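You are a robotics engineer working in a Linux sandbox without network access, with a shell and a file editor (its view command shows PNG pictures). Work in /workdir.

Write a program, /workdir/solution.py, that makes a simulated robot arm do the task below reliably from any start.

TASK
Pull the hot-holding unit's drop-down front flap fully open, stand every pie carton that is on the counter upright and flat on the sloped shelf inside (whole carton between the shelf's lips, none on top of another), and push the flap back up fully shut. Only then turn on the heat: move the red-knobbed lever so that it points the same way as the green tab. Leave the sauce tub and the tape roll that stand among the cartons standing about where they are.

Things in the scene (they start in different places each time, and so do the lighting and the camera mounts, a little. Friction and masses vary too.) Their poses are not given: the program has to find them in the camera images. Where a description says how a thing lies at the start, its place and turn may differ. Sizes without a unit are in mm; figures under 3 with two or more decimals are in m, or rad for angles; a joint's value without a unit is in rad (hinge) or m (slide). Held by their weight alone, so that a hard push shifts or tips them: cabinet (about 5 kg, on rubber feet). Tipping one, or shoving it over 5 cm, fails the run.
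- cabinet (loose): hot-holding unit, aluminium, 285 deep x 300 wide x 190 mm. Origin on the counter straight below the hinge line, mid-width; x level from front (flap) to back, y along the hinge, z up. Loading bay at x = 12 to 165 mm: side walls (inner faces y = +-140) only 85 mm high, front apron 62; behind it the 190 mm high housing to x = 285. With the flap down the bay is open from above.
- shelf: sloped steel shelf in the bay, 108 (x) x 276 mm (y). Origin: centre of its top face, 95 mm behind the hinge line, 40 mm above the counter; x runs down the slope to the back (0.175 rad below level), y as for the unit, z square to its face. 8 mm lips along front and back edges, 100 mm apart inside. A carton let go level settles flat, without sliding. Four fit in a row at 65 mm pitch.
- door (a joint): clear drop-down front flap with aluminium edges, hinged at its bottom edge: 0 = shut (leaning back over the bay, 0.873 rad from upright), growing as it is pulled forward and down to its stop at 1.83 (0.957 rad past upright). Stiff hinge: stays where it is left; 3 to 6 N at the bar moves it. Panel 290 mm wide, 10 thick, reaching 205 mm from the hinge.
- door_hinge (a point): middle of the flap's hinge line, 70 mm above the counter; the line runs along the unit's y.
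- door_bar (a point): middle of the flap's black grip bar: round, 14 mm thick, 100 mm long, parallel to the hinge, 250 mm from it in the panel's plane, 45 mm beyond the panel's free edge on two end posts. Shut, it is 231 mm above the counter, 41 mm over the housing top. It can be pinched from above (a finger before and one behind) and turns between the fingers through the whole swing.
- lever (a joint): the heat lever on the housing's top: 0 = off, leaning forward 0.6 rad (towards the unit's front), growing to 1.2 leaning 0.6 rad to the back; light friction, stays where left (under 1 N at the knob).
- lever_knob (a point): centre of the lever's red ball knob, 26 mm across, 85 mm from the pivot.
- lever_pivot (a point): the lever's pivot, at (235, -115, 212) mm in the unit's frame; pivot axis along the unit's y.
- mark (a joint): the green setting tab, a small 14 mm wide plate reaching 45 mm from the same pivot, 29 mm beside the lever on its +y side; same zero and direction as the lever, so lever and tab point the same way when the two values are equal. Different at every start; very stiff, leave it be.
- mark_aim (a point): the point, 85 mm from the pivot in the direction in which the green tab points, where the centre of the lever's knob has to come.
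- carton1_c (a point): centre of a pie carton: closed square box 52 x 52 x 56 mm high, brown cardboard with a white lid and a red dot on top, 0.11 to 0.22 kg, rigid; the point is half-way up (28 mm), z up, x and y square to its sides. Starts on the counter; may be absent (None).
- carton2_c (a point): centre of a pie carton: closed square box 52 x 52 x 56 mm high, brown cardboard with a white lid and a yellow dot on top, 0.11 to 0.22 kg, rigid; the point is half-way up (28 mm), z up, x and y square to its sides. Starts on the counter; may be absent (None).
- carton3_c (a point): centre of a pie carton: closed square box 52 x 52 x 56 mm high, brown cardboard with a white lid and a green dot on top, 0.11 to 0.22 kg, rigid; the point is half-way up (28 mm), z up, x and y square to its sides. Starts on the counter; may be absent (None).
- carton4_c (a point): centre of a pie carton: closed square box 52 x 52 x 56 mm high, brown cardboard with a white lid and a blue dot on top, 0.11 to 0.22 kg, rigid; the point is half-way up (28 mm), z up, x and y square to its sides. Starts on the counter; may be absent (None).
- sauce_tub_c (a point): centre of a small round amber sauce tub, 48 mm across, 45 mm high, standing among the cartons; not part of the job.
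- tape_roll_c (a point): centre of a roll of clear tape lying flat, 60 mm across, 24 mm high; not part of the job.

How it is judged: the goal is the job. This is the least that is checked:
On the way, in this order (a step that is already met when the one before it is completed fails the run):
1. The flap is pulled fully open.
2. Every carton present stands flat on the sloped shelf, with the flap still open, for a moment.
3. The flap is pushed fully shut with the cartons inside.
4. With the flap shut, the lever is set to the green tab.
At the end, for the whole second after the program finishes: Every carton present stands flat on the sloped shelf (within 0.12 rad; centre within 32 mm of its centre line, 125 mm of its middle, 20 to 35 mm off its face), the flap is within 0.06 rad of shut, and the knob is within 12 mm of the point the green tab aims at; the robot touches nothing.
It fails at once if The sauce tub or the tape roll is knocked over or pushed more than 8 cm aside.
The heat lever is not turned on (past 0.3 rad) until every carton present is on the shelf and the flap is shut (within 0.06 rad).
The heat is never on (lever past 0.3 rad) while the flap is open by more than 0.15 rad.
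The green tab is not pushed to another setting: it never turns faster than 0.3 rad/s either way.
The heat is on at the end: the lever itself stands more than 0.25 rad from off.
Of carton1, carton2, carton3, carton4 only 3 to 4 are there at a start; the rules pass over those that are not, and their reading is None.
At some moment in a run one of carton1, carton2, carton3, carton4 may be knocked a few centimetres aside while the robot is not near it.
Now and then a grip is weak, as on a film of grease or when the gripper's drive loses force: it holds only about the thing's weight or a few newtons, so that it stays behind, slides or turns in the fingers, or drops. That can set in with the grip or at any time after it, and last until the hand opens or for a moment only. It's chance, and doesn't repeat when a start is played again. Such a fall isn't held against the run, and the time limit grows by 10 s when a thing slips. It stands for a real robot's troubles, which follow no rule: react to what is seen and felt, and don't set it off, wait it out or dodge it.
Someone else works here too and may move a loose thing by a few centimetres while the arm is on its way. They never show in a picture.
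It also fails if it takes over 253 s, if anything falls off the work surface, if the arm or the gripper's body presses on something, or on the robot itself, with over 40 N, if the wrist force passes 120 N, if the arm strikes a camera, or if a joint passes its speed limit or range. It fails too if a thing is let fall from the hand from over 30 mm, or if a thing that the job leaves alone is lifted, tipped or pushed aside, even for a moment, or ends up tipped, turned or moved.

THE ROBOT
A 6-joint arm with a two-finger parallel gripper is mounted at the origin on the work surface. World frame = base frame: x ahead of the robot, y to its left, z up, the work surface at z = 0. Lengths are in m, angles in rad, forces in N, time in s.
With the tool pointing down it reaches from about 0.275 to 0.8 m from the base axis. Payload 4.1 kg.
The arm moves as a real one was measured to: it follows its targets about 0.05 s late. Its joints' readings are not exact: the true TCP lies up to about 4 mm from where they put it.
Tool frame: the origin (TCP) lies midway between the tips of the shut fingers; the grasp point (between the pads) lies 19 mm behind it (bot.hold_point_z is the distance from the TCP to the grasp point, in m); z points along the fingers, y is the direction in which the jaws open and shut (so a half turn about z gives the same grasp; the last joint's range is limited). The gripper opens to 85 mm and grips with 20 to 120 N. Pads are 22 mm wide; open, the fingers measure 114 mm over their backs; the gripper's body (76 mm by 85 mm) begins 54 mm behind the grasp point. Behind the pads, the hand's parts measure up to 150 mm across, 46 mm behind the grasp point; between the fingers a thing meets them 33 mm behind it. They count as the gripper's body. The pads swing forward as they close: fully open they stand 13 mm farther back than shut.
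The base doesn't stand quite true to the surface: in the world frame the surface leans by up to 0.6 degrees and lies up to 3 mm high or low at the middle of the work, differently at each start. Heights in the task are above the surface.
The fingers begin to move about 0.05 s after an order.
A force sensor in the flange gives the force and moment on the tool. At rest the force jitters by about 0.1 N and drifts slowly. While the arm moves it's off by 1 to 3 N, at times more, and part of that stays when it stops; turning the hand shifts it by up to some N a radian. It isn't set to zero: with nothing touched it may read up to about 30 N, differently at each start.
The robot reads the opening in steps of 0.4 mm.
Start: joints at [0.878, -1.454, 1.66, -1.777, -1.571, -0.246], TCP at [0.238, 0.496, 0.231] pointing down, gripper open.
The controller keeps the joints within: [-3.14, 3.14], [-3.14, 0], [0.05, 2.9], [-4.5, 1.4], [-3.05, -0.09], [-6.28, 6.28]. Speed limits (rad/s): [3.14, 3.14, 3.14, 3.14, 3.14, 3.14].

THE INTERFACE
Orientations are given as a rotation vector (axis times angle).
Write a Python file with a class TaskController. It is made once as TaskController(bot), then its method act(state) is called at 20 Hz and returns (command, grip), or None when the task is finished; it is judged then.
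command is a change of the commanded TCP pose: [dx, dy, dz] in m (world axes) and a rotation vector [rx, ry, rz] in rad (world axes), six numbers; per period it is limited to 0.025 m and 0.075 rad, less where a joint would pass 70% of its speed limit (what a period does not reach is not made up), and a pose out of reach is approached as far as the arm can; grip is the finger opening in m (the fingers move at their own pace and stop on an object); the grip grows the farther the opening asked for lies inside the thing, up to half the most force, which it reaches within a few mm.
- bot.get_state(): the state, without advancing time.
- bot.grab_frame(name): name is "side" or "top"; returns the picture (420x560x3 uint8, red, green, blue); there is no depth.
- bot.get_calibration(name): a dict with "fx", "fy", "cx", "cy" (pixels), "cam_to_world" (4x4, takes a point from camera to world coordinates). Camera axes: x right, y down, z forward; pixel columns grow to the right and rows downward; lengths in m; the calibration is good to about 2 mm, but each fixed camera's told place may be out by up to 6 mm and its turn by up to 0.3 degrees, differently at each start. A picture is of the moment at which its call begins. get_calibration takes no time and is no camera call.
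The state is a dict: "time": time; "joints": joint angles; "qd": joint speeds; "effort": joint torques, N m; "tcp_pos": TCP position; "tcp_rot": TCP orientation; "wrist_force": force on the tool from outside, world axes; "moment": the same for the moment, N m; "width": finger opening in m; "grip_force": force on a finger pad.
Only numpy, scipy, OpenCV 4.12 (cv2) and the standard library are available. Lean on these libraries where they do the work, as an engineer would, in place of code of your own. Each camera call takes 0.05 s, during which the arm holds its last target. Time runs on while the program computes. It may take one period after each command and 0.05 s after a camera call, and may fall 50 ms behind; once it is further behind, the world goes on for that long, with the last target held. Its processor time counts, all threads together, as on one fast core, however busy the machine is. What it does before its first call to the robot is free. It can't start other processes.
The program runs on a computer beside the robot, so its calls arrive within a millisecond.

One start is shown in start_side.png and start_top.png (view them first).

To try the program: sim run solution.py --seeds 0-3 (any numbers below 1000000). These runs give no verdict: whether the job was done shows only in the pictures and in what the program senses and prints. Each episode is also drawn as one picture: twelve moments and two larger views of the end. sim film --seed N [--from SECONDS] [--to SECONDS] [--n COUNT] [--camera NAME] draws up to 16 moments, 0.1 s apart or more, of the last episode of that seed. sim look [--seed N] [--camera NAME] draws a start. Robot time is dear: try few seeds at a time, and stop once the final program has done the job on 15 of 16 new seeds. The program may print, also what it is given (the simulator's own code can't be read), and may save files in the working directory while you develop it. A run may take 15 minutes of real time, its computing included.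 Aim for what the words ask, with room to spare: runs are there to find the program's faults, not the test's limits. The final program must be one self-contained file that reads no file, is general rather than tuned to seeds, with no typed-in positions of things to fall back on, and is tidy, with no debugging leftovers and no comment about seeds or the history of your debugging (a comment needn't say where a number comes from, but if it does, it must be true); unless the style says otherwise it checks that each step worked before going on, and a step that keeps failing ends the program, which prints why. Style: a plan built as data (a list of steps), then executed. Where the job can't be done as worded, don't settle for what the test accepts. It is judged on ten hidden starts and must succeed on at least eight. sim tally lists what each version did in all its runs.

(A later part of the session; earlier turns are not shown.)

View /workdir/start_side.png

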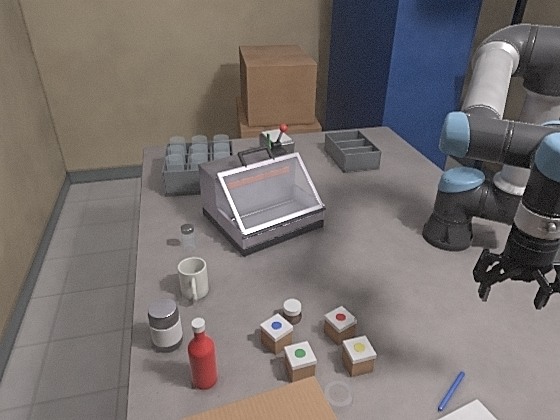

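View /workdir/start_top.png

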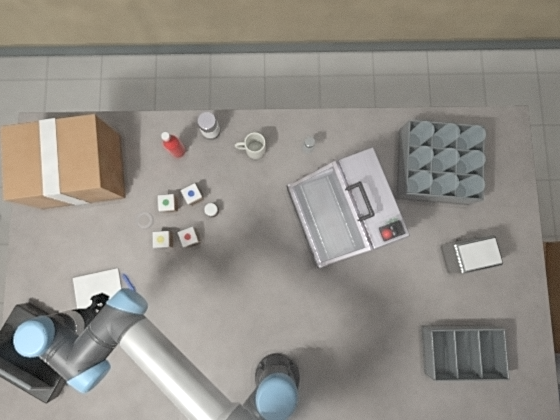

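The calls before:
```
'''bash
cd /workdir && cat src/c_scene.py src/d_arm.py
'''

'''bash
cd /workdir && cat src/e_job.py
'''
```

```text

# ------------------------------------------------------------------- scene

Carton = namedtuple("Carton", "pose place")  # pose: its centre, with z towards the lid
ON_COUNTER, ON_SHELF, ASTRAY = "on the counter", "on the shelf", "fallen or perched"
LOOK_RADIUS = 0.32  # how far from the base the hand stays during a look
FAINT_DOT = 0.035  # contrast of a dot seen at a slant, in glare or through the flap
COUNTER_LOW, COUNTER_HIGH = (0.1, -0.7), (0.9, 0.7)  # the part within the arm's reach


def square_outline(half, span):
    """Points along the four sides of a square."""
    side = np.stack([np.full(7, half), np.linspace(-span, span, 7)], -1)
    return np.vstack([turned(side, quarter * np.pi / 2) for quarter in range(4)])


def turned(xy, angle):
    return xy @ planar(0, 0, angle)[:2, :2].T


def lid_yaw(sightings):
    """The turn of a square lid, from (view, x-y of its middle) pairs."""
    yaws = np.arange(45) * np.pi / 90
    spin = np.exp(1j * yaws)[:, None]
    inner, outer = (spin * (square_outline(half, 21 * MM) @ [1, 1j]) for half in (23 * MM, 30 * MM))
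    inner, outer = (np.stack([ring.real, ring.imag], -1) for ring in (inner, outer))
    score = sum(np.tanh((view.around(view.light, xy, inner) - view.around(view.light, xy, outer)) / 0.5).mean(1)
                for view, xy in sightings)
    weight = (score - np.percentile(score, 60)).clip(0)
    return np.angle(weight @ np.exp(4j * yaws)) / 4


def standing_carton(sightings, floor, place):
    """A carton from sightings of its dot, made as if it stood on a floor; None if they make no sense."""
    dots = np.array([xy for _, xy in sightings])
    if np.linalg.norm(dots[0] - dots[-1]) > 14 * MM:
        # The cameras disagree, so the lid is at another height: cross the two rays.
        eyes = np.array([view.eye for view, _ in sightings])
        rays = np.column_stack([dots, (0, 0)]) - eyes
        reach = np.linalg.lstsq(rays.T * (1, -1), eyes[1] - eyes[0], rcond=None)[0]
        ends = eyes + reach[:, None] * rays
        x, y, z = ends[0]
        if np.linalg.norm(ends[0] - ends[1]) < 6 * MM:
            return Carton(floor @ planar(x, y, lid_yaw(sightings[:1]), z + CARTON_HEIGHT / 2), ASTRAY) if z > 0 else None
        dots, sightings = dots[:1], sightings[:1]  # the side camera has seen something else
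    if place == ON_SHELF:  # the side camera sees these lids at too flat a slant to be of much use
        dots, sightings = dots[:1], sightings[:1]
    (x, y), yaw = dots.mean(0), lid_yaw(sightings)
    depth = CARTON_WIDTH / 2 * (abs(np.cos(yaw)) + abs(np.sin(yaw)))
    on_lip = place == ON_SHELF and abs(x) + depth > SHELF_HALF_DEPTH + 6 * MM
    return Carton(floor @ planar(x, y, yaw, CARTON_HEIGHT / 2), ASTRAY if on_lip else place)


def line(start, end):
    """Points every few mm from one point to another, both given in mm."""
    return np.linspace(start, end, int(np.linalg.norm(np.subtract(end, start)) / 8) + 2) * MM


def flap_outline(angle):
    """Points along the flap's edges and its handle, in the unit's frame."""
    edges = [line((0, -145, 205), (0, 145, 205)), line((0, -55, 257), (0, 55, 257))]
    edges += [line((0, y, 0), (0, y, 205)) for y in np.linspace(-145, 145, 7)]
    return apply(flap_frame(angle), np.vstack(edges))


def body_outline():
    """Points along the top edges of the unit's apron, side walls and housing, in its frame."""
    edges = [line((x, -150, z), (x, 150, z)) for x, z in ((0, 75), (12, 62), (165, 130), (165, 190), (285, 190))]
    edges += [line((0, y, 85), (165, y, 85)) for y in (-150, -140, 140, 150)]
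    edges += [line((165, y, 190), (285, y, 190)) for y in (-150, 150)]
    return np.vstack(edges)


class Scene:
    """What the cameras have found out, kept up to date by looking again."""

    def __init__(self, bot):
        self.bot = bot
        self.cameras = [Camera(bot.get_calibration(name)) for name in ("top", "side")]
        self.ground = np.eye(4)
        self.unit_place = None  # x, y, yaw on the ground
        self.flap = FLAP_SHUT
        self.colours = set()  # of all the cartons seen so far
        self.cartons = {}
        self.cap_sightings = []
        self.tab_angles = []

    @property
    def unit(self):
        return self.ground @ planar(*self.unit_place)

    def picture(self, name, count=2):
        camera = self.cameras[("top", "side").index(name)]
        return Picture(camera, [self.bot.grab_frame(name) for _ in range(count)])

    def pictures(self, count=2):
        return [self.picture(name, count) for name in ("top", "side")]

    # The unit.

    def discover_unit(self, top):
        """Try every red spot as the lever's knob, with the unit at every turn."""
        view = PlanView(top, planar(0, 0, 0, knob_point(0.1)[2]), COUNTER_LOW, COUNTER_HIGH)
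        model = joined(BODY, moved(FLAP, flap_frame(0.05)))
        spots = [xy for _, xy, _ in find_spots(view, DOT_HUES["red"], KNOB_SIZE / 2)[:5]]
        knobs = np.array([knob_point(lever)[:2] for lever in np.linspace(0, 0.2, 5)])
        best = 0.0
        for xy in spots:
            for yaw in np.arange(-np.pi, np.pi, 0.03):
                origins = xy - turned(knobs, yaw)
                scores = wire_scores([top], model, [planar(*origin, yaw) for origin in origins])
                if scores.max() > best:
                    best, self.unit_place = scores.max(), np.append(origins[scores.argmax()], yaw)
        if best < 0.3:
            raise Retry("the unit is not to be seen")
        self.fit_unit([top])

    def search_unit(self, pictures, reach, turn):
        """The best place for the unit near the known one, and its score."""
        shifts = np.arange(-reach, reach + 1e-6, 3 * MM)
        shifts = np.stack(np.meshgrid(shifts, shifts), -1).reshape(-1, 2)
        best = (0.0, self.unit_place)
        for yaw in self.unit_place[2] + np.arange(-turn, turn + 1e-6, 0.02):
            poses = np.tile(planar(0, 0, yaw), (len(shifts), 1, 1))
            poses[:, :2, 3] = self.unit_place[:2] + shifts
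            scores = wire_scores(pictures, BODY, self.ground @ poses)
            if scores.max() > best[0]:
                best = (scores.max(), np.append(poses[scores.argmax(), :2, 3], yaw))
        return best

    def fit_unit(self, pictures):
        for reach in (2.5, 1.5):
            found = [(picture.camera, match_wires(picture, BODY, self.unit, reach)) for picture in pictures]

            def errors(place):
                pose = self.ground @ planar(*place)
                return np.concatenate([wire_errors(camera, matches, pose) for camera, matches in found])

            self.unit_place = least_squares(errors, self.unit_place, loss="cauchy", f_scale=0.5,
                                            x_scale=0.01, max_nfev=20).x

    def follow_unit(self, pictures):
        """Find the unit anew if it has left its place.  Returns whether it had."""
        score = wire_scores(pictures, BODY, [self.unit])[0]
        nearby, place = self.search_unit(pictures, 9 * MM, 0.02)
        if score > 0.55 and nearby < score + 0.1:
            return False
        best, place = self.search_unit(pictures, 60 * MM, 0.24)
        if best < score + 0.1:
            return False
        self.unit_place = place
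        self.fit_unit(pictures)
        return True

    def find_flap(self, pictures):
        angles = np.arange(FLAP_SHUT - 0.05, FLAP_OPEN + 0.06, 0.01)
        scores = np.concatenate([wire_scores(pictures, FLAP, [self.unit @ flap_frame(a) for a in part])
                                 for part in np.array_split(angles, 16)])
        self.flap = angles[scores.argmax()]
        found = [(picture.camera, match_wires(picture, FLAP, self.unit @ flap_frame(self.flap), 2))
                 for picture in pictures]

        def errors(angle):
            pose = self.unit @ flap_frame(angle[0])
            return np.concatenate([wire_errors(camera, matches, pose) for camera, matches in found])

        self.flap = least_squares(errors, [self.flap], loss="cauchy", f_scale=0.5, x_scale=0.01).x[0]

    # The cameras.

    def sight_cap(self, state):
        self.cap_sightings += [(picture, cap_points(state)) for picture in self.pictures(1)]

    def calibrate(self, pictures):
        """Adjust cameras, ground and unit until all that was seen agrees with the arm."""
        doubt = np.array(2 * ([3 * MM] * 3 + [0.0022] * 3) + [2 * MM, 0.004, 0.004])
        lids = self.ground @ planar(0, 0, 0, CARTON_HEIGHT)
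        views = [PlanView(picture, lids, COUNTER_LOW, COUNTER_HIGH) for picture in pictures]
        dots = [[find_dot(view, colour) for view in views] for colour in DOT_HUES]
        dots = np.array([pair for pair in dots if all(xy is not None for xy in pair)]).reshape(-1, 2, 2)
        dots = dots[np.linalg.norm(dots[:, 0] - dots[:, 1], axis=-1) < 0.03]
        on_lid = lambda xy: apply(self.ground, np.column_stack([xy, np.full(len(xy), CARTON_HEIGHT)]))
        dot_pixels = [camera.project(on_lid(dots[:, i])) for i, camera in enumerate(self.cameras)]
        middle = planar(*self.unit_place[:2], 0)

        def errors(values, found):
            for camera, error in zip(self.cameras, values[:12].reshape(2, 6)):
                camera.correct(error)
            self.ground = middle @ rigid(values[12] * UP, (*values[13:15], 0)) @ np.linalg.inv(middle)
            self.unit_place = values[15:18]
            poses = {"world": np.eye(4), "unit": self.unit, "flap": self.unit @ flap_frame(values[18])}
            points = on_lid(values[19:].reshape(-1, 2))
            return np.concatenate(
                [values[:15] / doubt / 2, (values[15:] - start[15:]) / 0.1]
                + [wire_errors(camera, matches, poses[frame]) / noise for camera, matches, frame, noise in found]
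                + [(camera.project(points) - pixels).ravel() / 0.5
                   for camera, pixels in zip(self.cameras, dot_pixels)])

        values = start = np.concatenate([np.zeros(15), self.unit_place, [self.flap], dots[:, 0].ravel()])
        for stage, reach in enumerate((8, 3, 2, 2)):
            found = [(picture.camera, match_cap(picture, points, reach), "world", 2.0)
                     for picture, points in self.cap_sightings]
            if stage == 1:
                self.unit_place = self.search_unit(pictures, 15 * MM, 0.04)[1]
                self.find_flap(pictures)
                values[15:19] = *self.unit_place, self.flap
            if stage >= 1:
                flap = self.unit @ flap_frame(values[18])
                for picture in pictures:
                    found += [(picture.camera, match_wires(picture, BODY, self.unit, reach), "unit", 1.4),
                              (picture.camera, match_wires(picture, FLAP, flap, reach), "flap", 2.0)]
            values = least_squares(errors, values, args=(found,), loss="soft_l1", f_scale=0.5,
                                   x_scale=0.003, ftol=1e-4, max_nfev=20).x
            errors(values, found)

    # The cartons.

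    def find_cartons(self, pictures):
        """Find the cartons whose lids face up."""
        self.cartons = {}
        floors = ((ON_SHELF, self.unit @ SHELF, (-0.12, -0.17), (0.09, 0.17), {"least": FAINT_DOT}),
                  (ON_COUNTER, self.ground, COUNTER_LOW, COUNTER_HIGH, {"barred": self.behind_unit}))
        for place, floor, low, high, options in floors:
            views = [PlanView(picture, floor @ rigid(CARTON_HEIGHT * UP), low, high) for picture in pictures]
            for colour in DOT_HUES.keys() - self.cartons.keys():
                sightings = [(view, find_dot(view, colour, **options)) for view in views]
                if sightings[0][1] is None:  # from the side alone, a fallen carton's lid looks much the same
                    continue
                carton = standing_carton([(view, xy) for view, xy in sightings if xy is not None], floor, place)
                if carton:
                    self.cartons[colour] = carton
                    self.colours.add(colour)

    def find_fallen(self, pictures):
        """The pose of a carton that its dot has not given away, or None."""
        views = [CardboardView(picture, [pose for pose, _ in self.cartons.values()]) for picture in pictures]
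        fits = [(0.6, None)]
        for floor, low, high, level in ((self.ground, COUNTER_LOW, COUNTER_HIGH, True),
                                        (self.unit @ SHELF, (-0.11, -0.14), (0.07, 0.14), False)):
            middle = floor @ rigid(CARTON_WIDTH / 2 * UP)
            plan = PlanView(pictures[0], middle, low, high)
            points = apply(middle, np.dstack([plan.xy, np.zeros(plan.light.shape)]))
            top, side = (sample(view.brown, view.camera.project(points)) for view in views)
            blobs = plan.annulus_mean((top + side) / 2, 0, 22 * MM) - plan.annulus_mean(top, 50 * MM, 65 * MM)
            fits += [fit_fallen(views, floor, plan.xy[cell], level) for cell in plan.peaks(blobs, 0.25)[:3]]
        return max(fits, key=lambda fit: fit[0])[1]

    def shelf_spans(self):
        """The stretches of the unit's y that cartons on the shelf take up."""
        poses = [np.linalg.inv(self.unit) @ pose for pose, place in self.cartons.values() if place == ON_SHELF]
        halves = [CARTON_WIDTH / 2 * np.abs(pose[1, :2]).sum() for pose in poses]
        return sorted((pose[1, 3] - half, pose[1, 3] + half) for pose, half in zip(poses, halves))

    def in_bay(self, colour):
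        x, y, _ = unapply(self.unit, self.cartons[colour].pose[:3, 3])
        return 0 < x < 0.2 and abs(y) < 0.15

    def under_flap(self, colour):
        """Whether the open flap would keep the hand from a carton on the counter."""
        centre = unapply(self.unit, self.cartons[colour].pose[:3, 3])
        overhead = flap_outline(FLAP_OPEN)
        overhead = overhead[overhead[:, 2] > 0.09]
        return centre[2] < 0.04 and np.linalg.norm((overhead - centre)[:, :2], axis=1).min() < 0.075

    def dot_shift(self, picture, colour):
        """How far from its known place a carton's dot is now; None if it is hidden."""
        lid = self.cartons[colour].pose @ rigid(CARTON_HEIGHT / 2 * UP)
        return find_dot(PlanView(picture, lid, (-0.12, -0.12), (0.12, 0.12)), colour, FAINT_DOT)

    # The lever.

    def lever_angle(self, pictures):
        """The lever's angle, from the place of its red knob."""
        sightings = []
        for picture in pictures:
            camera = picture.camera
            middle = apply(self.unit, knob_point(LEVER_LEAN))
            facing = Rotation.align_vectors([camera.pose[:3, 3] - middle], [UP])[0]
            plane = rigid(middle, facing.as_rotvec())
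            spots = find_spots(PlanView(picture, plane, (-0.09, -0.09), (0.09, 0.09)), -0.9, KNOB_SIZE / 2)
            if spots:
                sightings.append((camera, camera.project(apply(plane, np.append(spots[0][1], 0)))))
        angles = np.arange(-0.1, LEVER_RANGE + 0.1, 0.004)
        knobs = apply(self.unit, [knob_point(angle) for angle in angles])
        misses = [np.linalg.norm(camera.project(knobs) - pixel, axis=-1) for camera, pixel in sightings]
        misses = [miss for miss in misses if miss.min() < 3]
        if not misses:
            raise Retry("the lever's knob is not to be seen")
        return angles[np.square(misses).sum(0).argmin()]

    def tab_angle(self):
        """The tab's angle, from the looks during which the flap's handle was not in front of it."""
        return np.median(self.tab_angles)

    def sight_tab(self, pictures):
        self.tab_angles.append(fit_tab([TabView(picture, self.unit) for picture in pictures]))

    # What stands around a carton.

    def obstacles(self, top, centre, reach, skip):
        """World points on the tops of the things around a point, but for one carton."""
        centre = unapply(self.ground, centre)[:2]
        view_at = lambda z: PlanView(top, self.ground @ rigid(z * UP), centre - reach, centre + reach)
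        raised = lambda xy, z: apply(self.ground, np.column_stack([xy, np.full(len(xy), z)]))
        points = [apply(self.unit, body_outline()), apply(self.unit, flap_outline(self.flap))]
        points += [apply(pose, CARTON_CENTRES) for colour, (pose, _) in self.cartons.items() if colour != skip]
        known = [unapply(self.ground, pose[:3, 3])[:2] for pose, _ in self.cartons.values()]
        for radius, height, contrast in ((TUB_RADIUS, TUB_HEIGHT, 0.12), (TAPE_RADIUS, TAPE_HEIGHT, 0.015)):
            for xy in find_rounds(view_at(height), radius, contrast):
                if np.linalg.norm(known - xy, axis=-1).min() > 35 * MM and not self.behind_unit(xy, -0.22):
                    known.append(xy)
                    points.append(raised(xy + circle(radius, 24), height))
                    break
        # Whatever else differs from the counter, and is not the arm, counts too: as tall if it is bulky.
        view = view_at(CARTON_HEIGHT)
        odd = (abs(view.chroma - typical(view.chroma)) > 0.2) | (view.light > np.percentile(view.light, 80) + 0.25)
        bulky = cv2.morphologyEx(odd.astype(np.uint8), cv2.MORPH_OPEN, np.ones((11, 11))) > 0
        for cells, height in ((bulky, 0.1), (odd & ~bulky, TAPE_HEIGHT)):
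            xy = view.xy[::2, ::2][cells[::2, ::2]]
            unknown = np.linalg.norm(xy[:, None] - known, axis=-1).min(1) > 55 * MM
            unknown &= ~self.behind_unit(xy, -0.25) & (np.linalg.norm(xy, axis=1) > LOOK_RADIUS + 0.02)
            points.append(raised(xy[unknown], height))
        return np.vstack(points)

    def behind_unit(self, xy, front=0.0):
        """Whether the top camera sees the unit, back from x = `front`, in place of the counter there."""
        x, y = turned(xy - self.unit_place[:2], -self.unit_place[2]).T
        return (front < x) & (x < 0.45) & (abs(y) < 0.18)


# --------------------------------------------------------------------- arm

FULL_OPENING = 85 * MM
TURN_SPEEDS = (1.2, 0.6)  # rad/s, in yaw and in tilt


def hand_turn(yaw, tilt):
    """The hand pointing down with its jaws along `yaw`, then tilted about the jaw line."""
    down = Rotation.from_matrix([[0, 1, 0], [1, 0, 0], [0, 0, -1]])
    return Rotation.from_euler("ZX", [yaw, tilt]) * down


def give_way(force, slack):
    """How far to yield in one period to the part of a force that exceeds `slack`."""
    return np.clip((force - np.clip(force, -slack, slack)) * 0.03 * MM, -MM, MM)


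class Arm:
    """Motions, as generators of one (command, grip) per period."""

    def __init__(self, state):
        self.state = state
        self.target = self.position
        jaws = self.measured_turn.apply([0, 1, 0])
        self.angles = np.array([np.arctan2(jaws[1], jaws[0]), 0.0])  # yaw and tilt
        self.turn = self.measured_turn
        self.opening = FULL_OPENING
        self.zero = np.array(state["wrist_force"])

    @property
    def position(self):
        return np.array(self.state["tcp_pos"])

    @property
    def measured_turn(self):
        return Rotation.from_rotvec(self.state["tcp_rot"])

    @property
    def width(self):
        return self.state["width"]

    @property
    def force(self):
        return self.state["wrist_force"] - self.zero

    def pressed(self, limit):
        return np.linalg.norm(self.force) > limit

    def step(self, target=None, angles=None):
        target = self.target if target is None else np.array(target)
        self.angles = self.angles if angles is None else angles
        turn = hand_turn(*self.angles)
        command = np.append(target - self.target, (turn * self.turn.inv()).as_rotvec())
        self.target, self.turn = target, turn
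        yield command, self.opening

    def wait(self, seconds):
        for _ in range(round(seconds / PERIOD)):
            yield from self.step()

    def tare(self):
        readings = []
        for _ in range(3):
            yield from self.step()
            readings.append(self.state["wrist_force"])
        self.zero = np.mean(readings, axis=0)

    def settle(self):
        """Come to rest in free space, and make up any motion that the controller left out."""
        yield from self.wait(0.2)
        goal = self.target
        if np.linalg.norm(goal - self.position) > 2 * MM or (self.turn * self.measured_turn.inv()).magnitude() > 0.02:
            yield from self.wait(0.3)
            self.target, self.turn = self.position, self.measured_turn
            yield from self.move([goal], speed=0.1)
            yield from self.wait(0.2)

    def grip(self, opening, speed=1.0):
        """Move the fingers to an opening, or until they stop on something."""
        while self.opening != opening:
            self.opening = float(np.clip(opening, self.opening - speed * PERIOD, self.opening + speed * PERIOD))
            yield from self.step()
        widths = []
        while len(widths) < 4 or (np.ptp(widths[-3:]) > 0.5 * MM and len(widths) < 40):
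            yield from self.step()
            widths.append(self.width)

    def move(self, points, yaw=None, tilt=0.0, speed=0.35, stop=None):
        """Go through points, rounding the corners.  Returns True if `stop` cut it short."""
        points = np.vstack([self.target, *points])
        start = self.angles
        swing = np.zeros(2) if yaw is None else (yaw, tilt) - start
        reached = np.append(0, np.cumsum(np.linalg.norm(np.diff(points, axis=0), axis=1) + 1e-9))
        count = int(max(reached[-1] / speed, np.linalg.norm(swing / TURN_SPEEDS)) / PERIOD) + 1
        ramp = np.hanning(5 + int(speed * 10))[1:-1]
        shares = np.pad(np.linspace(0, 1, count + 1), len(ramp) - 1, mode="edge")
        course = [shares] + [np.interp(shares * reached[-1], reached, axis) for axis in points.T]
        course = np.transpose([np.convolve(row, ramp / ramp.sum(), "valid") for row in course])
        for share, *point in course[1:]:
            yield from self.step(point, start + share * swing)
            if stop and stop():
                return True
        return False
```

```text

# ------------------------------------------------------------------- steps

FINGER_THICKNESS, PAD_WIDTH = 14.5 * MM, 22 * MM
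HAND_HALF_SIZE = np.array([75, 40]) * MM  # along and across the jaws, behind the pads
BAR_OPENING, BAR_DEPTH = 44 * MM, 16 * MM  # depth: TCP below the middle of the thing
KNOB_OPENING, KNOB_DEPTH = 54 * MM, 14 * MM
CARTON_OPENING, CARTON_DEPTH = 72 * MM, 6 * MM
RELEASE_X = 84 * MM  # in front of the shelf's middle, so that the hand clears the housing
LEAST_SPACING = 6 * MM
FIRM_GRIP = 35.0  # N; a sound grip on a carton reads about 60
TIPPING_TILT = 1.08  # far enough for a carton to drop onto its next face

# The arm from above as it sets a carton down, x away from the base: (underside, middle, half size).
PLAIN_FOOTPRINT = ((0.0, (0, 0), (0.045, 0.06)),  # carton and fingers
                   (0.07, (0, 0), (0.045, 0.075)))  # hand
TIPPING_FOOTPRINT = (PLAIN_FOOTPRINT[0],
                     (0.03, (-0.06, 0), (0.05, 0.075)),  # hand
                     (0.07, (-0.16, 0), (0.1, 0.06)),  # wrist
                     (0.15, (-0.3, -0.06), (0.08, 0.13)))  # end of the forearm

Grasp = namedtuple("Grasp", "colour point yaw tilt opening")


def box_distance(points, half_size):
    """The least distance from points to a box about the origin."""
    outside = np.abs(points) - half_size
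    distances = np.linalg.norm(outside.clip(0), axis=-1) + outside.max(-1).clip(max=0)
    return distances.min(initial=np.inf)


def hand_room(obstacles, grasp):
    """The room left beside the open fingers and the hand on their way in to a grasp."""
    local = hand_turn(grasp.yaw, grasp.tilt).inv().apply(obstacles - grasp.point)
    plan, behind = local[:, [1, 0]], -local[:, 2]
    fingers = (grasp.opening / 2 + FINGER_THICKNESS, PAD_WIDTH / 2)
    return min(box_distance(plan[behind > -2 * MM], fingers), box_distance(plan[behind > 50 * MM], HAND_HALF_SIZE))


def spot_room(obstacles, spot, footprint):
    """The room around the parts of the arm when it sets a carton down at a spot."""
    plan = turned((obstacles - spot)[:, :2], -np.arctan2(spot[1], spot[0]))
    return min(box_distance(plan[obstacles[:, 2] > underside] - middle, half)
               for underside, middle, half in footprint)


def shelf_gaps(spans):
    """The free stretches (low y, high y) of the shelf."""
    return np.concatenate([[-BAY_HALF_WIDTH], np.ravel(spans), [BAY_HALF_WIDTH]]).reshape(-1, 2)


def next_slot(spans, count):
    """Where along the shelf to put the next of `count` cartons; None if they do not all fit."""
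    gaps = shelf_gaps(spans)
    spacing = lambda filled: (gaps[:, 1] - gaps[:, 0] - filled * CARTON_WIDTH) / (filled + 1)
    filled = np.zeros(len(gaps))
    for _ in range(count):
        filled[spacing(filled + 1).argmax()] += 1
    if spacing(filled)[filled > 0].min() < LEAST_SPACING:
        return None
    last = np.flatnonzero(filled)[-1]
    return gaps[last, 1] - spacing(filled)[last] - CARTON_WIDTH / 2


class Job:
    """The steps that a plan is made of."""

    def __init__(self, arm, scene):
        self.arm, self.scene = arm, scene

    # Getting about.

    def at_unit(self, *point):
        return apply(self.scene.unit, np.ravel(point))

    def facing_unit(self):
        return wrap(heading(self.scene.unit), np.pi)

    def clear_height(self):
        """A height for the TCP that is over everything on the unit."""
        return max(knob_point(LEVER_LEAN)[2] + KNOB_SIZE / 2, bar_point(self.scene.flap)[2] + 7 * MM) + 0.03

    def travel(self, point, yaw, tilt=0.0):
        """Go up, across and down to a point, keeping clear of the base and within reach."""
        height = self.clear_height()
        way = np.linspace(*(np.append(end[:2], max(end[2], height)) for end in (self.arm.target, point)), 9)
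        radii = np.linalg.norm(way[:, :2], axis=1)
        way[1:-1, :2] *= np.maximum(LOOK_RADIUS / radii[1:-1, None], 1)
        way[:, 2] = np.minimum(way[:, 2], np.interp(radii, (0.68, 0.72, 0.8), (0.45, 0.32, 0.22)))
        yield from self.arm.move([*way, point], yaw, tilt)
        yield from self.arm.settle()

    def stand_back(self):
        """Draw the arm in, so that both cameras see the unit and the counter in front of it."""
        direction = self.at_unit(-0.25, 0, 0)[:2]
        point = np.append(direction / np.linalg.norm(direction) * LOOK_RADIUS, self.clear_height())
        if np.linalg.norm(point - self.arm.target) > 0.03:
            yield from self.travel(point, self.facing_unit())

    def look(self):
        yield from self.stand_back()
        pictures = self.scene.pictures(3)
        self.scene.follow_unit(pictures)
        self.scene.find_flap(pictures)
        return pictures

    def confirm_unit(self):
        if self.scene.follow_unit([self.scene.picture("side")]):
            raise Retry("the unit was moved")

    def reach_down(self, point, speed=0.06, limit=7.0):
        """Go down to a point; on meeting anything, go back up."""
        start = self.arm.target
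        yield from self.arm.tare()
        if (yield from self.arm.move([point], speed=speed, stop=lambda: self.arm.pressed(limit))):
            yield from self.arm.move([start], speed=0.1)
            raise Retry("the hand met something on its way down")

    def let_go(self, opening):
        yield from self.arm.grip(opening)
        yield from self.arm.move([self.arm.target + 0.05 * self.arm.turn.apply(-UP)], speed=0.15)

    # Survey.

    def survey(self):
        """Find the unit, and show the wrist to the cameras to align them with the arm."""
        arm, scene = self.arm, self.scene
        yield from arm.settle()
        pictures = scene.pictures()
        scene.discover_unit(pictures[0])
        scene.find_flap(pictures[:1])
        scene.find_cartons(pictures[:1])
        if not scene.cartons:
            raise Retry("no carton is to be seen")
        cartons = np.mean([carton.pose[:3, 3] for carton in scene.cartons.values()], axis=0)
        stops = [(cartons + 0.26 * UP,), (self.at_unit(-0.13, 0, 0.26), self.at_unit(-0.13, 0, 0.15)),
                 (self.at_unit(-0.13, 0, 0.28), self.at_unit(0.08, 0.06, 0.28))]
        scene.sight_cap(arm.state)
        for way in stops:
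            yield from arm.move(way, self.facing_unit())
            yield from arm.settle()
            scene.sight_cap(arm.state)
        yield from self.stand_back()
        scene.sight_cap(arm.state)
        pictures = scene.pictures(3)
        scene.follow_unit(pictures[:1])
        scene.calibrate(pictures)

    # The flap.

    def swing_flap(self, goal):
        arm, scene = self.arm, self.scene
        yield from self.look()
        grasp = bar_point(scene.flap) - BAR_DEPTH * UP
        arm.opening = BAR_OPENING
        yield from self.travel(self.at_unit(grasp + 0.055 * UP), self.facing_unit())
        self.confirm_unit()
        yield from self.reach_down(self.at_unit(grasp))
        try:
            yield from self.pinch_bar()
            yield from self.carry_bar(goal)
        except Retry:
            yield from self.let_go(BAR_OPENING - 10 * MM)
            raise
        yield from self.let_go(BAR_OPENING - 10 * MM)
        yield from self.look()
        if abs(scene.flap - goal) > 0.025:
            raise Retry(f"the flap stands at {scene.flap:.2f} rad")

    def pinch_bar(self):
        """Shut the fingers slowly, giving way to the one that touches first."""
        arm = self.arm
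        ahead = self.scene.unit[:3, 0]
        yield from arm.grip(30 * MM)
        yield from arm.tare()
        for opening in np.concatenate([np.arange(30, 9, -1.5), np.full(6, 9)]) * MM:
            arm.opening = opening
            yield from arm.step(arm.target + ahead * give_way(arm.force @ ahead, 1.0))
        if not 10.5 * MM < arm.width < 19 * MM:
            raise Retry("the fingers missed the bar")

    def carry_bar(self, goal):
        """Take the bar round the hinge until the flap meets its stop."""
        arm, scene = self.arm, self.scene
        angle, sense = scene.flap, np.sign(goal - FLAP_LEAN)
        offset = arm.target - self.at_unit(bar_point(angle))
        rate, drags = 0.0, []
        while (left := sense * (goal - angle)) > -0.04:
            rate = min(rate + 0.04, 0.55, max(2.5 * (left - 0.03), 0.04))
            angle += sense * rate * PERIOD
            inward, sideways, outward = (scene.unit @ flap_frame(angle))[:3, :3].T
            offset += outward * give_way(arm.force @ outward, 3.0) + sideways * give_way(arm.force @ sideways, 4.0)
            yield from arm.step(self.at_unit(bar_point(angle)) + offset)
            scene.flap = angle
            drag = sense * arm.force @ inward
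            if self.weak():
                raise Retry("the grip on the bar gave way")
            if left > 0.035:
                drags.append(drag)
            usual = np.median(drags[-10:]) if len(drags) > 5 else 8.0
            if drag > (usual + 4 if left < 0.05 else 20):
                break
        for _ in range(8):
            yield from arm.step(arm.target + give_way(arm.force, 3.0))

    # The cartons.

    def load(self, count):
        """Work until `count` cartons, or all that there are, stand on the shelf."""
        scene = self.scene
        for _ in range(10):
            pictures = yield from self.look()
            is_open = scene.flap > FLAP_OPEN - 0.1
            scene.find_cartons(pictures)
            for colour in sorted(scene.colours - scene.cartons.keys()):
                pose = scene.find_fallen(pictures)
                if pose is None:  # the flap may hide it
                    yield from self.swing_flap(FLAP_SHUT if is_open else FLAP_OPEN)
                    raise Retry(f"the {colour} carton is not to be seen")
                scene.cartons[colour] = Carton(pose, ASTRAY)
            waiting = [colour for colour, carton in scene.cartons.items() if carton.place != ON_SHELF]
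            ready = [colour for colour in waiting
                     if scene.cartons[colour].place == ON_COUNTER and not scene.under_flap(colour)]
            strays = sorted(set(waiting) - set(ready), key=scene.in_bay, reverse=True)
            if ready and is_open:  # clear the counter first, unless a stray blocks the shelf
                strays = list(filter(scene.in_bay, strays))
            if strays and scene.under_flap(strays[0]) and scene.flap > FLAP_LEAN:
                yield from self.swing_flap(FLAP_SHUT)
            elif strays and (is_open or not scene.in_bay(strays[0])):
                yield from self.rescue(pictures[0], strays[0])
            elif not is_open:
                yield from self.swing_flap(FLAP_OPEN)
            elif not waiting or len(scene.cartons) - len(waiting) >= count:
                scene.sight_tab(pictures)
                return
            elif (slot := next_slot(scene.shelf_spans(), len(waiting))) is None:
                yield from self.make_room()
            else:
                yield from self.transfer(self.choose_grasp(pictures[0], ready), slot)
        raise Retry("the cartons do not get onto the shelf")

    def choose_grasp(self, top, colours, tilts=(0.0,)):
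        """The plainest grasp that leaves the hand room enough, on the carton nearest to the unit."""
        options = []
        ahead = self.facing_unit()
        for colour in colours:
            pose = self.scene.cartons[colour].pose
            obstacles = self.scene.obstacles(top, pose[:3, 3], 0.16, colour)
            distance = np.linalg.norm(pose[:3, 3] - self.scene.unit[:3, 3])
            level_axes = np.argsort(abs(pose[2, :3]))[:2]
            for axis, tilt, narrower, higher in product(level_axes, tilts, (0, 6 * MM), (0, 8 * MM)):
                turn = wrap(np.arctan2(pose[1, axis], pose[0, axis]) - ahead, np.pi)
                point = pose[:3, 3] + (higher - CARTON_DEPTH) * UP
                grasp = Grasp(colour, point, ahead + turn, tilt, CARTON_OPENING - narrower)
                along_lid = axis == 2  # so held, a fallen carton cannot be tipped upright
                cost = (0.6 * narrower + 0.3 * higher + 0.01 * distance + 0.0005 * abs(turn)
                        + 0.01 * abs(tilt) + 6 * MM * along_lid)
                options.append((min(hand_room(obstacles, grasp), 14 * MM) - cost, grasp))
        return max(options, key=lambda option: option[0])[1]

    def confirm_carton(self, colour):
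        for name in ("side", "top"):
            shift = self.scene.dot_shift(self.scene.picture(name), colour)
            if shift is not None:
                if np.linalg.norm(shift) > 5 * MM:
                    raise Retry(f"the {colour} carton was moved")
                return

    def holding(self):
        return CARTON_WIDTH - 5 * MM < self.arm.width < CARTON_HEIGHT + 3 * MM

    def weak(self):
        return self.arm.state["grip_force"] < FIRM_GRIP

    def pick(self, grasp):
        arm, scene = self.arm, self.scene
        back = hand_turn(grasp.yaw, grasp.tilt).apply(-UP)
        arm.opening = grasp.opening
        yield from self.travel(grasp.point + 0.11 * back, grasp.yaw, grasp.tilt)
        if scene.cartons[grasp.colour].place == ON_COUNTER:
            self.confirm_carton(grasp.colour)
        yield from arm.move([grasp.point + 0.055 * back], speed=0.2)
        yield from self.reach_down(grasp.point)
        scene.follow_unit([scene.picture("side")])
        yield from arm.grip(CARTON_WIDTH - 8 * MM, speed=0.05)
        if not self.holding() or self.weak():
            yield from self.let_go(grasp.opening)
            raise Retry(f"the fingers got no firm hold of the {grasp.colour} carton")

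    def rescue(self, top, colour):
        """Fetch a stray carton to a clear spot on the counter, tipping it a quarter turn if it has fallen."""
        arm, scene = self.arm, self.scene
        grasp = self.choose_grasp(top, [colour], tilts=(0.0, -0.45, 0.45))
        lid = hand_turn(grasp.yaw, 0).inv().apply(scene.cartons[colour].pose[:3, 2])
        can_tip = grasp.tilt == 0 and lid[2] > -0.7 and abs(lid[1]) < 0.7
        spot = self.clear_spot(top, colour, TIPPING_FOOTPRINT)
        if spot is None:
            can_tip, spot = False, self.clear_spot(top, colour, PLAIN_FOOTPRINT)
        if spot is None:
            raise Retry("there is no clear spot on the counter")
        # With the lid facing away from the base, a tilt of the hand outwards turns it up.
        sense = -1 if lid[0] < -0.7 else 1
        yaw = grasp.yaw + wrap(np.arctan2(spot[1], spot[0]) - sense * np.pi / 2 - grasp.yaw)
        tilt = sense * TIPPING_TILT * can_tip
        yield from self.pick(grasp)
        yield from arm.move([arm.target + 0.1 * arm.turn.apply(-UP)], speed=0.2)
        yield from self.travel(spot + 0.2 * UP, yaw)
        yield from arm.move([spot + 0.09 * UP], yaw, tilt, speed=0.1)
        if not self.holding():
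            raise Retry("the carton slipped from the fingers")
        yield from self.set_down(spot + (0.035 if tilt else 0.026) * UP, FULL_OPENING)
        yield from arm.move([spot + 0.2 * UP], yaw, speed=0.15)

    def clear_spot(self, top, skip, footprint):
        """The roomiest spot on the stretch of counter in front of the open flap, or None."""
        middle = self.at_unit(-0.42, 0.1, 0)
        obstacles = self.scene.obstacles(top, middle, 0.28, skip)
        obstacles = np.vstack([obstacles, apply(self.scene.unit, flap_outline(FLAP_OPEN))])
        shifts = np.arange(-0.18, 0.19, 0.02)
        spots = [middle + (x, y, 0) for x, y in product(shifts, shifts)]
        spots = [spot for spot in spots if 0.55 < np.linalg.norm(spot[:2]) < 0.72]
        rooms = [spot_room(obstacles, spot, footprint) for spot in spots]
        return spots[np.argmax(rooms)] if max(rooms, default=0) > 0 else None

    def transfer(self, grasp, slot):
        """Take a carton to a slot on the shelf; if that cannot be finished, put it back."""
        arm, scene = self.arm, self.scene
        yield from self.pick(grasp)
        home = arm.target
        height = home[2] - scene.cartons[grasp.colour].pose[2, 3] + CARTON_HEIGHT / 2
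        seat = SHELF_CENTRE[2] + (SHELF_CENTRE[0] - RELEASE_X + CARTON_WIDTH / 2) * np.tan(SHELF_SLOPE)
        release = np.array([RELEASE_X, slot, seat + height])
        try:
            yield from self.carry(self.at_unit(release), self.facing_unit(), turn_back=True)
            self.confirm_slot(slot)
            yield from self.set_down(self.at_unit(release), CARTON_OPENING)
        except Retry:
            if self.holding():
                if np.linalg.norm((arm.target - home)[:2]) > 3 * MM:
                    yield from self.carry(home, grasp.yaw)
                yield from self.set_down(home, grasp.opening)
            raise

    def carry(self, seat, yaw, turn_back=False):
        """Bring the held carton to just over where it is to go, passing over the open flap."""
        arm, scene = self.arm, self.scene
        start, end = (unapply(scene.unit, point) for point in (arm.target, seat + 0.075 * UP))
        bar = bar_point(scene.flap)
        brink = bar[0] - 0.08
        way = [np.append(start[:2], max(start[2], 0.15 if start[0] > 0 else 0.1))]
        front, back = sorted((start, end), key=lambda point: point[0])
        if front[0] < bar[0] + 0.05 and back[0] > brink:
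            crossing = [(max(front[0], brink), bar[2] + 0.06), (bar[0] + 0.035, bar[2] + 0.06), (0.05, 0.165)]
            crossing = [(x, np.interp(x, (front[0], back[0]), (front[1], back[1])), z)
                        for x, z in crossing if front[0] <= x <= back[0]]
            way += crossing if end[0] > start[0] else crossing[::-1]

        def stop():
            x, _, z = unapply(scene.unit, arm.target)
            near_counter = x < brink or (x < 0 and z < 0.12)
            return not self.holding() or arm.pressed(25) or (turn_back and near_counter and self.weak())

        if (yield from arm.move(apply(scene.unit, way + [end]), yaw, stop=stop)):
            if not self.holding():
                yield from arm.wait(0.8)
                raise Retry("the carton slipped from the fingers")
            raise Retry("the hand met something" if arm.pressed(20) else "the grip went weak")
        yield from arm.wait(0.1)

    def confirm_slot(self, slot):
        scene = self.scene
        side = scene.picture("side", 1)
        if scene.follow_unit([side]):
            raise Retry("the unit was moved")
        for colour, (pose, place) in scene.cartons.items():
            shift = scene.dot_shift(side, colour) if place == ON_SHELF else None
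            if shift is not None:
                y = unapply(scene.unit, apply(pose, np.append(shift, 0)))[1]
                if abs(y - slot) < CARTON_WIDTH + 1 * MM:
                    raise Retry(f"the {colour} carton has got into the way")

    def set_down(self, seat, opening):
        """Lower the held carton until it is felt to stand, and let go of it."""
        arm = self.arm
        if arm.target[2] > seat[2] + 0.028:
            yield from self.reach_down(seat + 0.028 * UP, speed=0.08)
        yield from arm.move([seat - 0.008 * UP], speed=0.016, stop=lambda: arm.force[2] > 4)
        yield from self.let_go(opening)

    def make_room(self):
        """Put the shut fingers into the widest gap on the shelf and push the cartons aside."""
        arm, scene = self.arm, self.scene
        gaps = shelf_gaps(scene.shelf_spans())
        widest = np.diff(gaps).argmax()
        at = lambda y: self.at_unit(RELEASE_X + 6 * MM, y, SHELF_CENTRE[2] + 0.025)
        middle = at(gaps[widest].mean())
        arm.opening = 0.0
        yield from self.travel(middle + 0.07 * UP, self.facing_unit())
        self.confirm_unit()
        yield from self.reach_down(middle)
        for sense, count, edge in ((-1, widest, gaps[widest, 0]), (1, len(gaps) - 1 - widest, gaps[widest, 1])):
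            packed = BAY_HALF_WIDTH - count * (CARTON_WIDTH + 5 * MM)
            if count and packed > sense * edge:
                yield from arm.move([at(sense * (packed - PAD_WIDTH / 2))], speed=0.03, stop=lambda: arm.pressed(12))
                yield from arm.move([middle], speed=0.08)
        yield from arm.move([middle + 0.07 * UP], speed=0.15)

    # The lever.

    def set_lever(self):
        arm, scene = self.arm, self.scene
        pictures = yield from self.look()
        scene.find_cartons(pictures[:1])
        astray = any(carton.place != ON_SHELF for carton in scene.cartons.values())
        if astray or scene.flap > 0.03:
            if scene.lever_angle(pictures) < 0.25:
                if astray:
                    yield from self.load(len(DOT_HUES))
                yield from self.swing_flap(FLAP_SHUT)
            raise Retry("the unit was not ready for the heat")
        tab, lever = scene.tab_angle(), scene.lever_angle(pictures)
        overshoot = 0.02
        for _ in range(3):
            if abs(lever - tab) < 0.025:
                return
            sense = np.sign(tab - lever)
            yield from self.push_lever(lever, tab - sense * overshoot, sense)
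            lever = scene.lever_angle((yield from self.look()))
            overshoot = np.clip(overshoot + sense * (lever - tab), -0.06, 0.06)
        if abs(lever - tab) > 0.05:
            raise Retry("the lever does not come to the tab")

    def push_lever(self, start, goal, sense):
        """Straddle the knob with the open fingers and push it along with one pad."""
        arm = self.arm
        play = np.array([sense * (KNOB_OPENING - KNOB_SIZE) / 2, 0, 0])

        def around(angle):
            # While the knob climbs the pad climbs faster, so that friction helps instead of jamming.
            climb = max(sense * (LEVER_LEAN - angle), 0) * 18 * MM
            return knob_point(angle) - (KNOB_DEPTH + climb) * UP

        entry = around(start) - 4 * MM * UP
        arm.opening = KNOB_OPENING
        yield from self.travel(self.at_unit(entry + 0.06 * UP), self.facing_unit())
        self.confirm_unit()
        yield from self.reach_down(self.at_unit(entry + 0.3 * play))
        way = [entry + 0.6 * play] + [around(angle) + play for angle in np.linspace(start, goal, 12)]
        stuck = yield from arm.move(apply(self.scene.unit, way), speed=0.035, stop=lambda: arm.pressed(12))
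        yield from arm.wait(0.2)
        free = arm.target - self.scene.unit[:3, :3] @ play
        yield from arm.move([free], speed=0.06)
        yield from arm.move([free + 0.04 * UP], speed=0.15)
        if stuck:
            raise Retry("the lever does not give")


# -------------------------------------------------------------------- plan

Step = namedtuple("Step", "name action arguments")
TRIES = 5


def make_plan():
    return [
        Step("survey the counter", Job.survey, ()),
        Step("open the flap", Job.swing_flap, (FLAP_OPEN,)),
        *(Step(f"load carton {count}", Job.load, (count,)) for count in range(1, len(DOT_HUES) + 1)),
        Step("shut the flap", Job.swing_flap, (FLAP_SHUT,)),
        Step("set the heat", Job.set_lever, ()),
    ]


class TaskController:
    def __init__(self, bot):
        self.job = Job(Arm(bot.get_state()), Scene(bot))
        self.commands = self.execute(make_plan())

    def execute(self, plan):
        for step in plan:
            for _ in range(TRIES):
                try:
                    yield from step.action(self.job, *step.arguments)
                    break
                except Retry as trouble:
                    print(f"{self.job.arm.state['time']:.1f} s, {step.name}: {trouble}")
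            else:
                print(f"Stopped: could not {step.name} in {TRIES} tries.")
                return
        print("Done.")

    def act(self, state):
        self.job.arm.state = state
        return next(self.commands, None)
```

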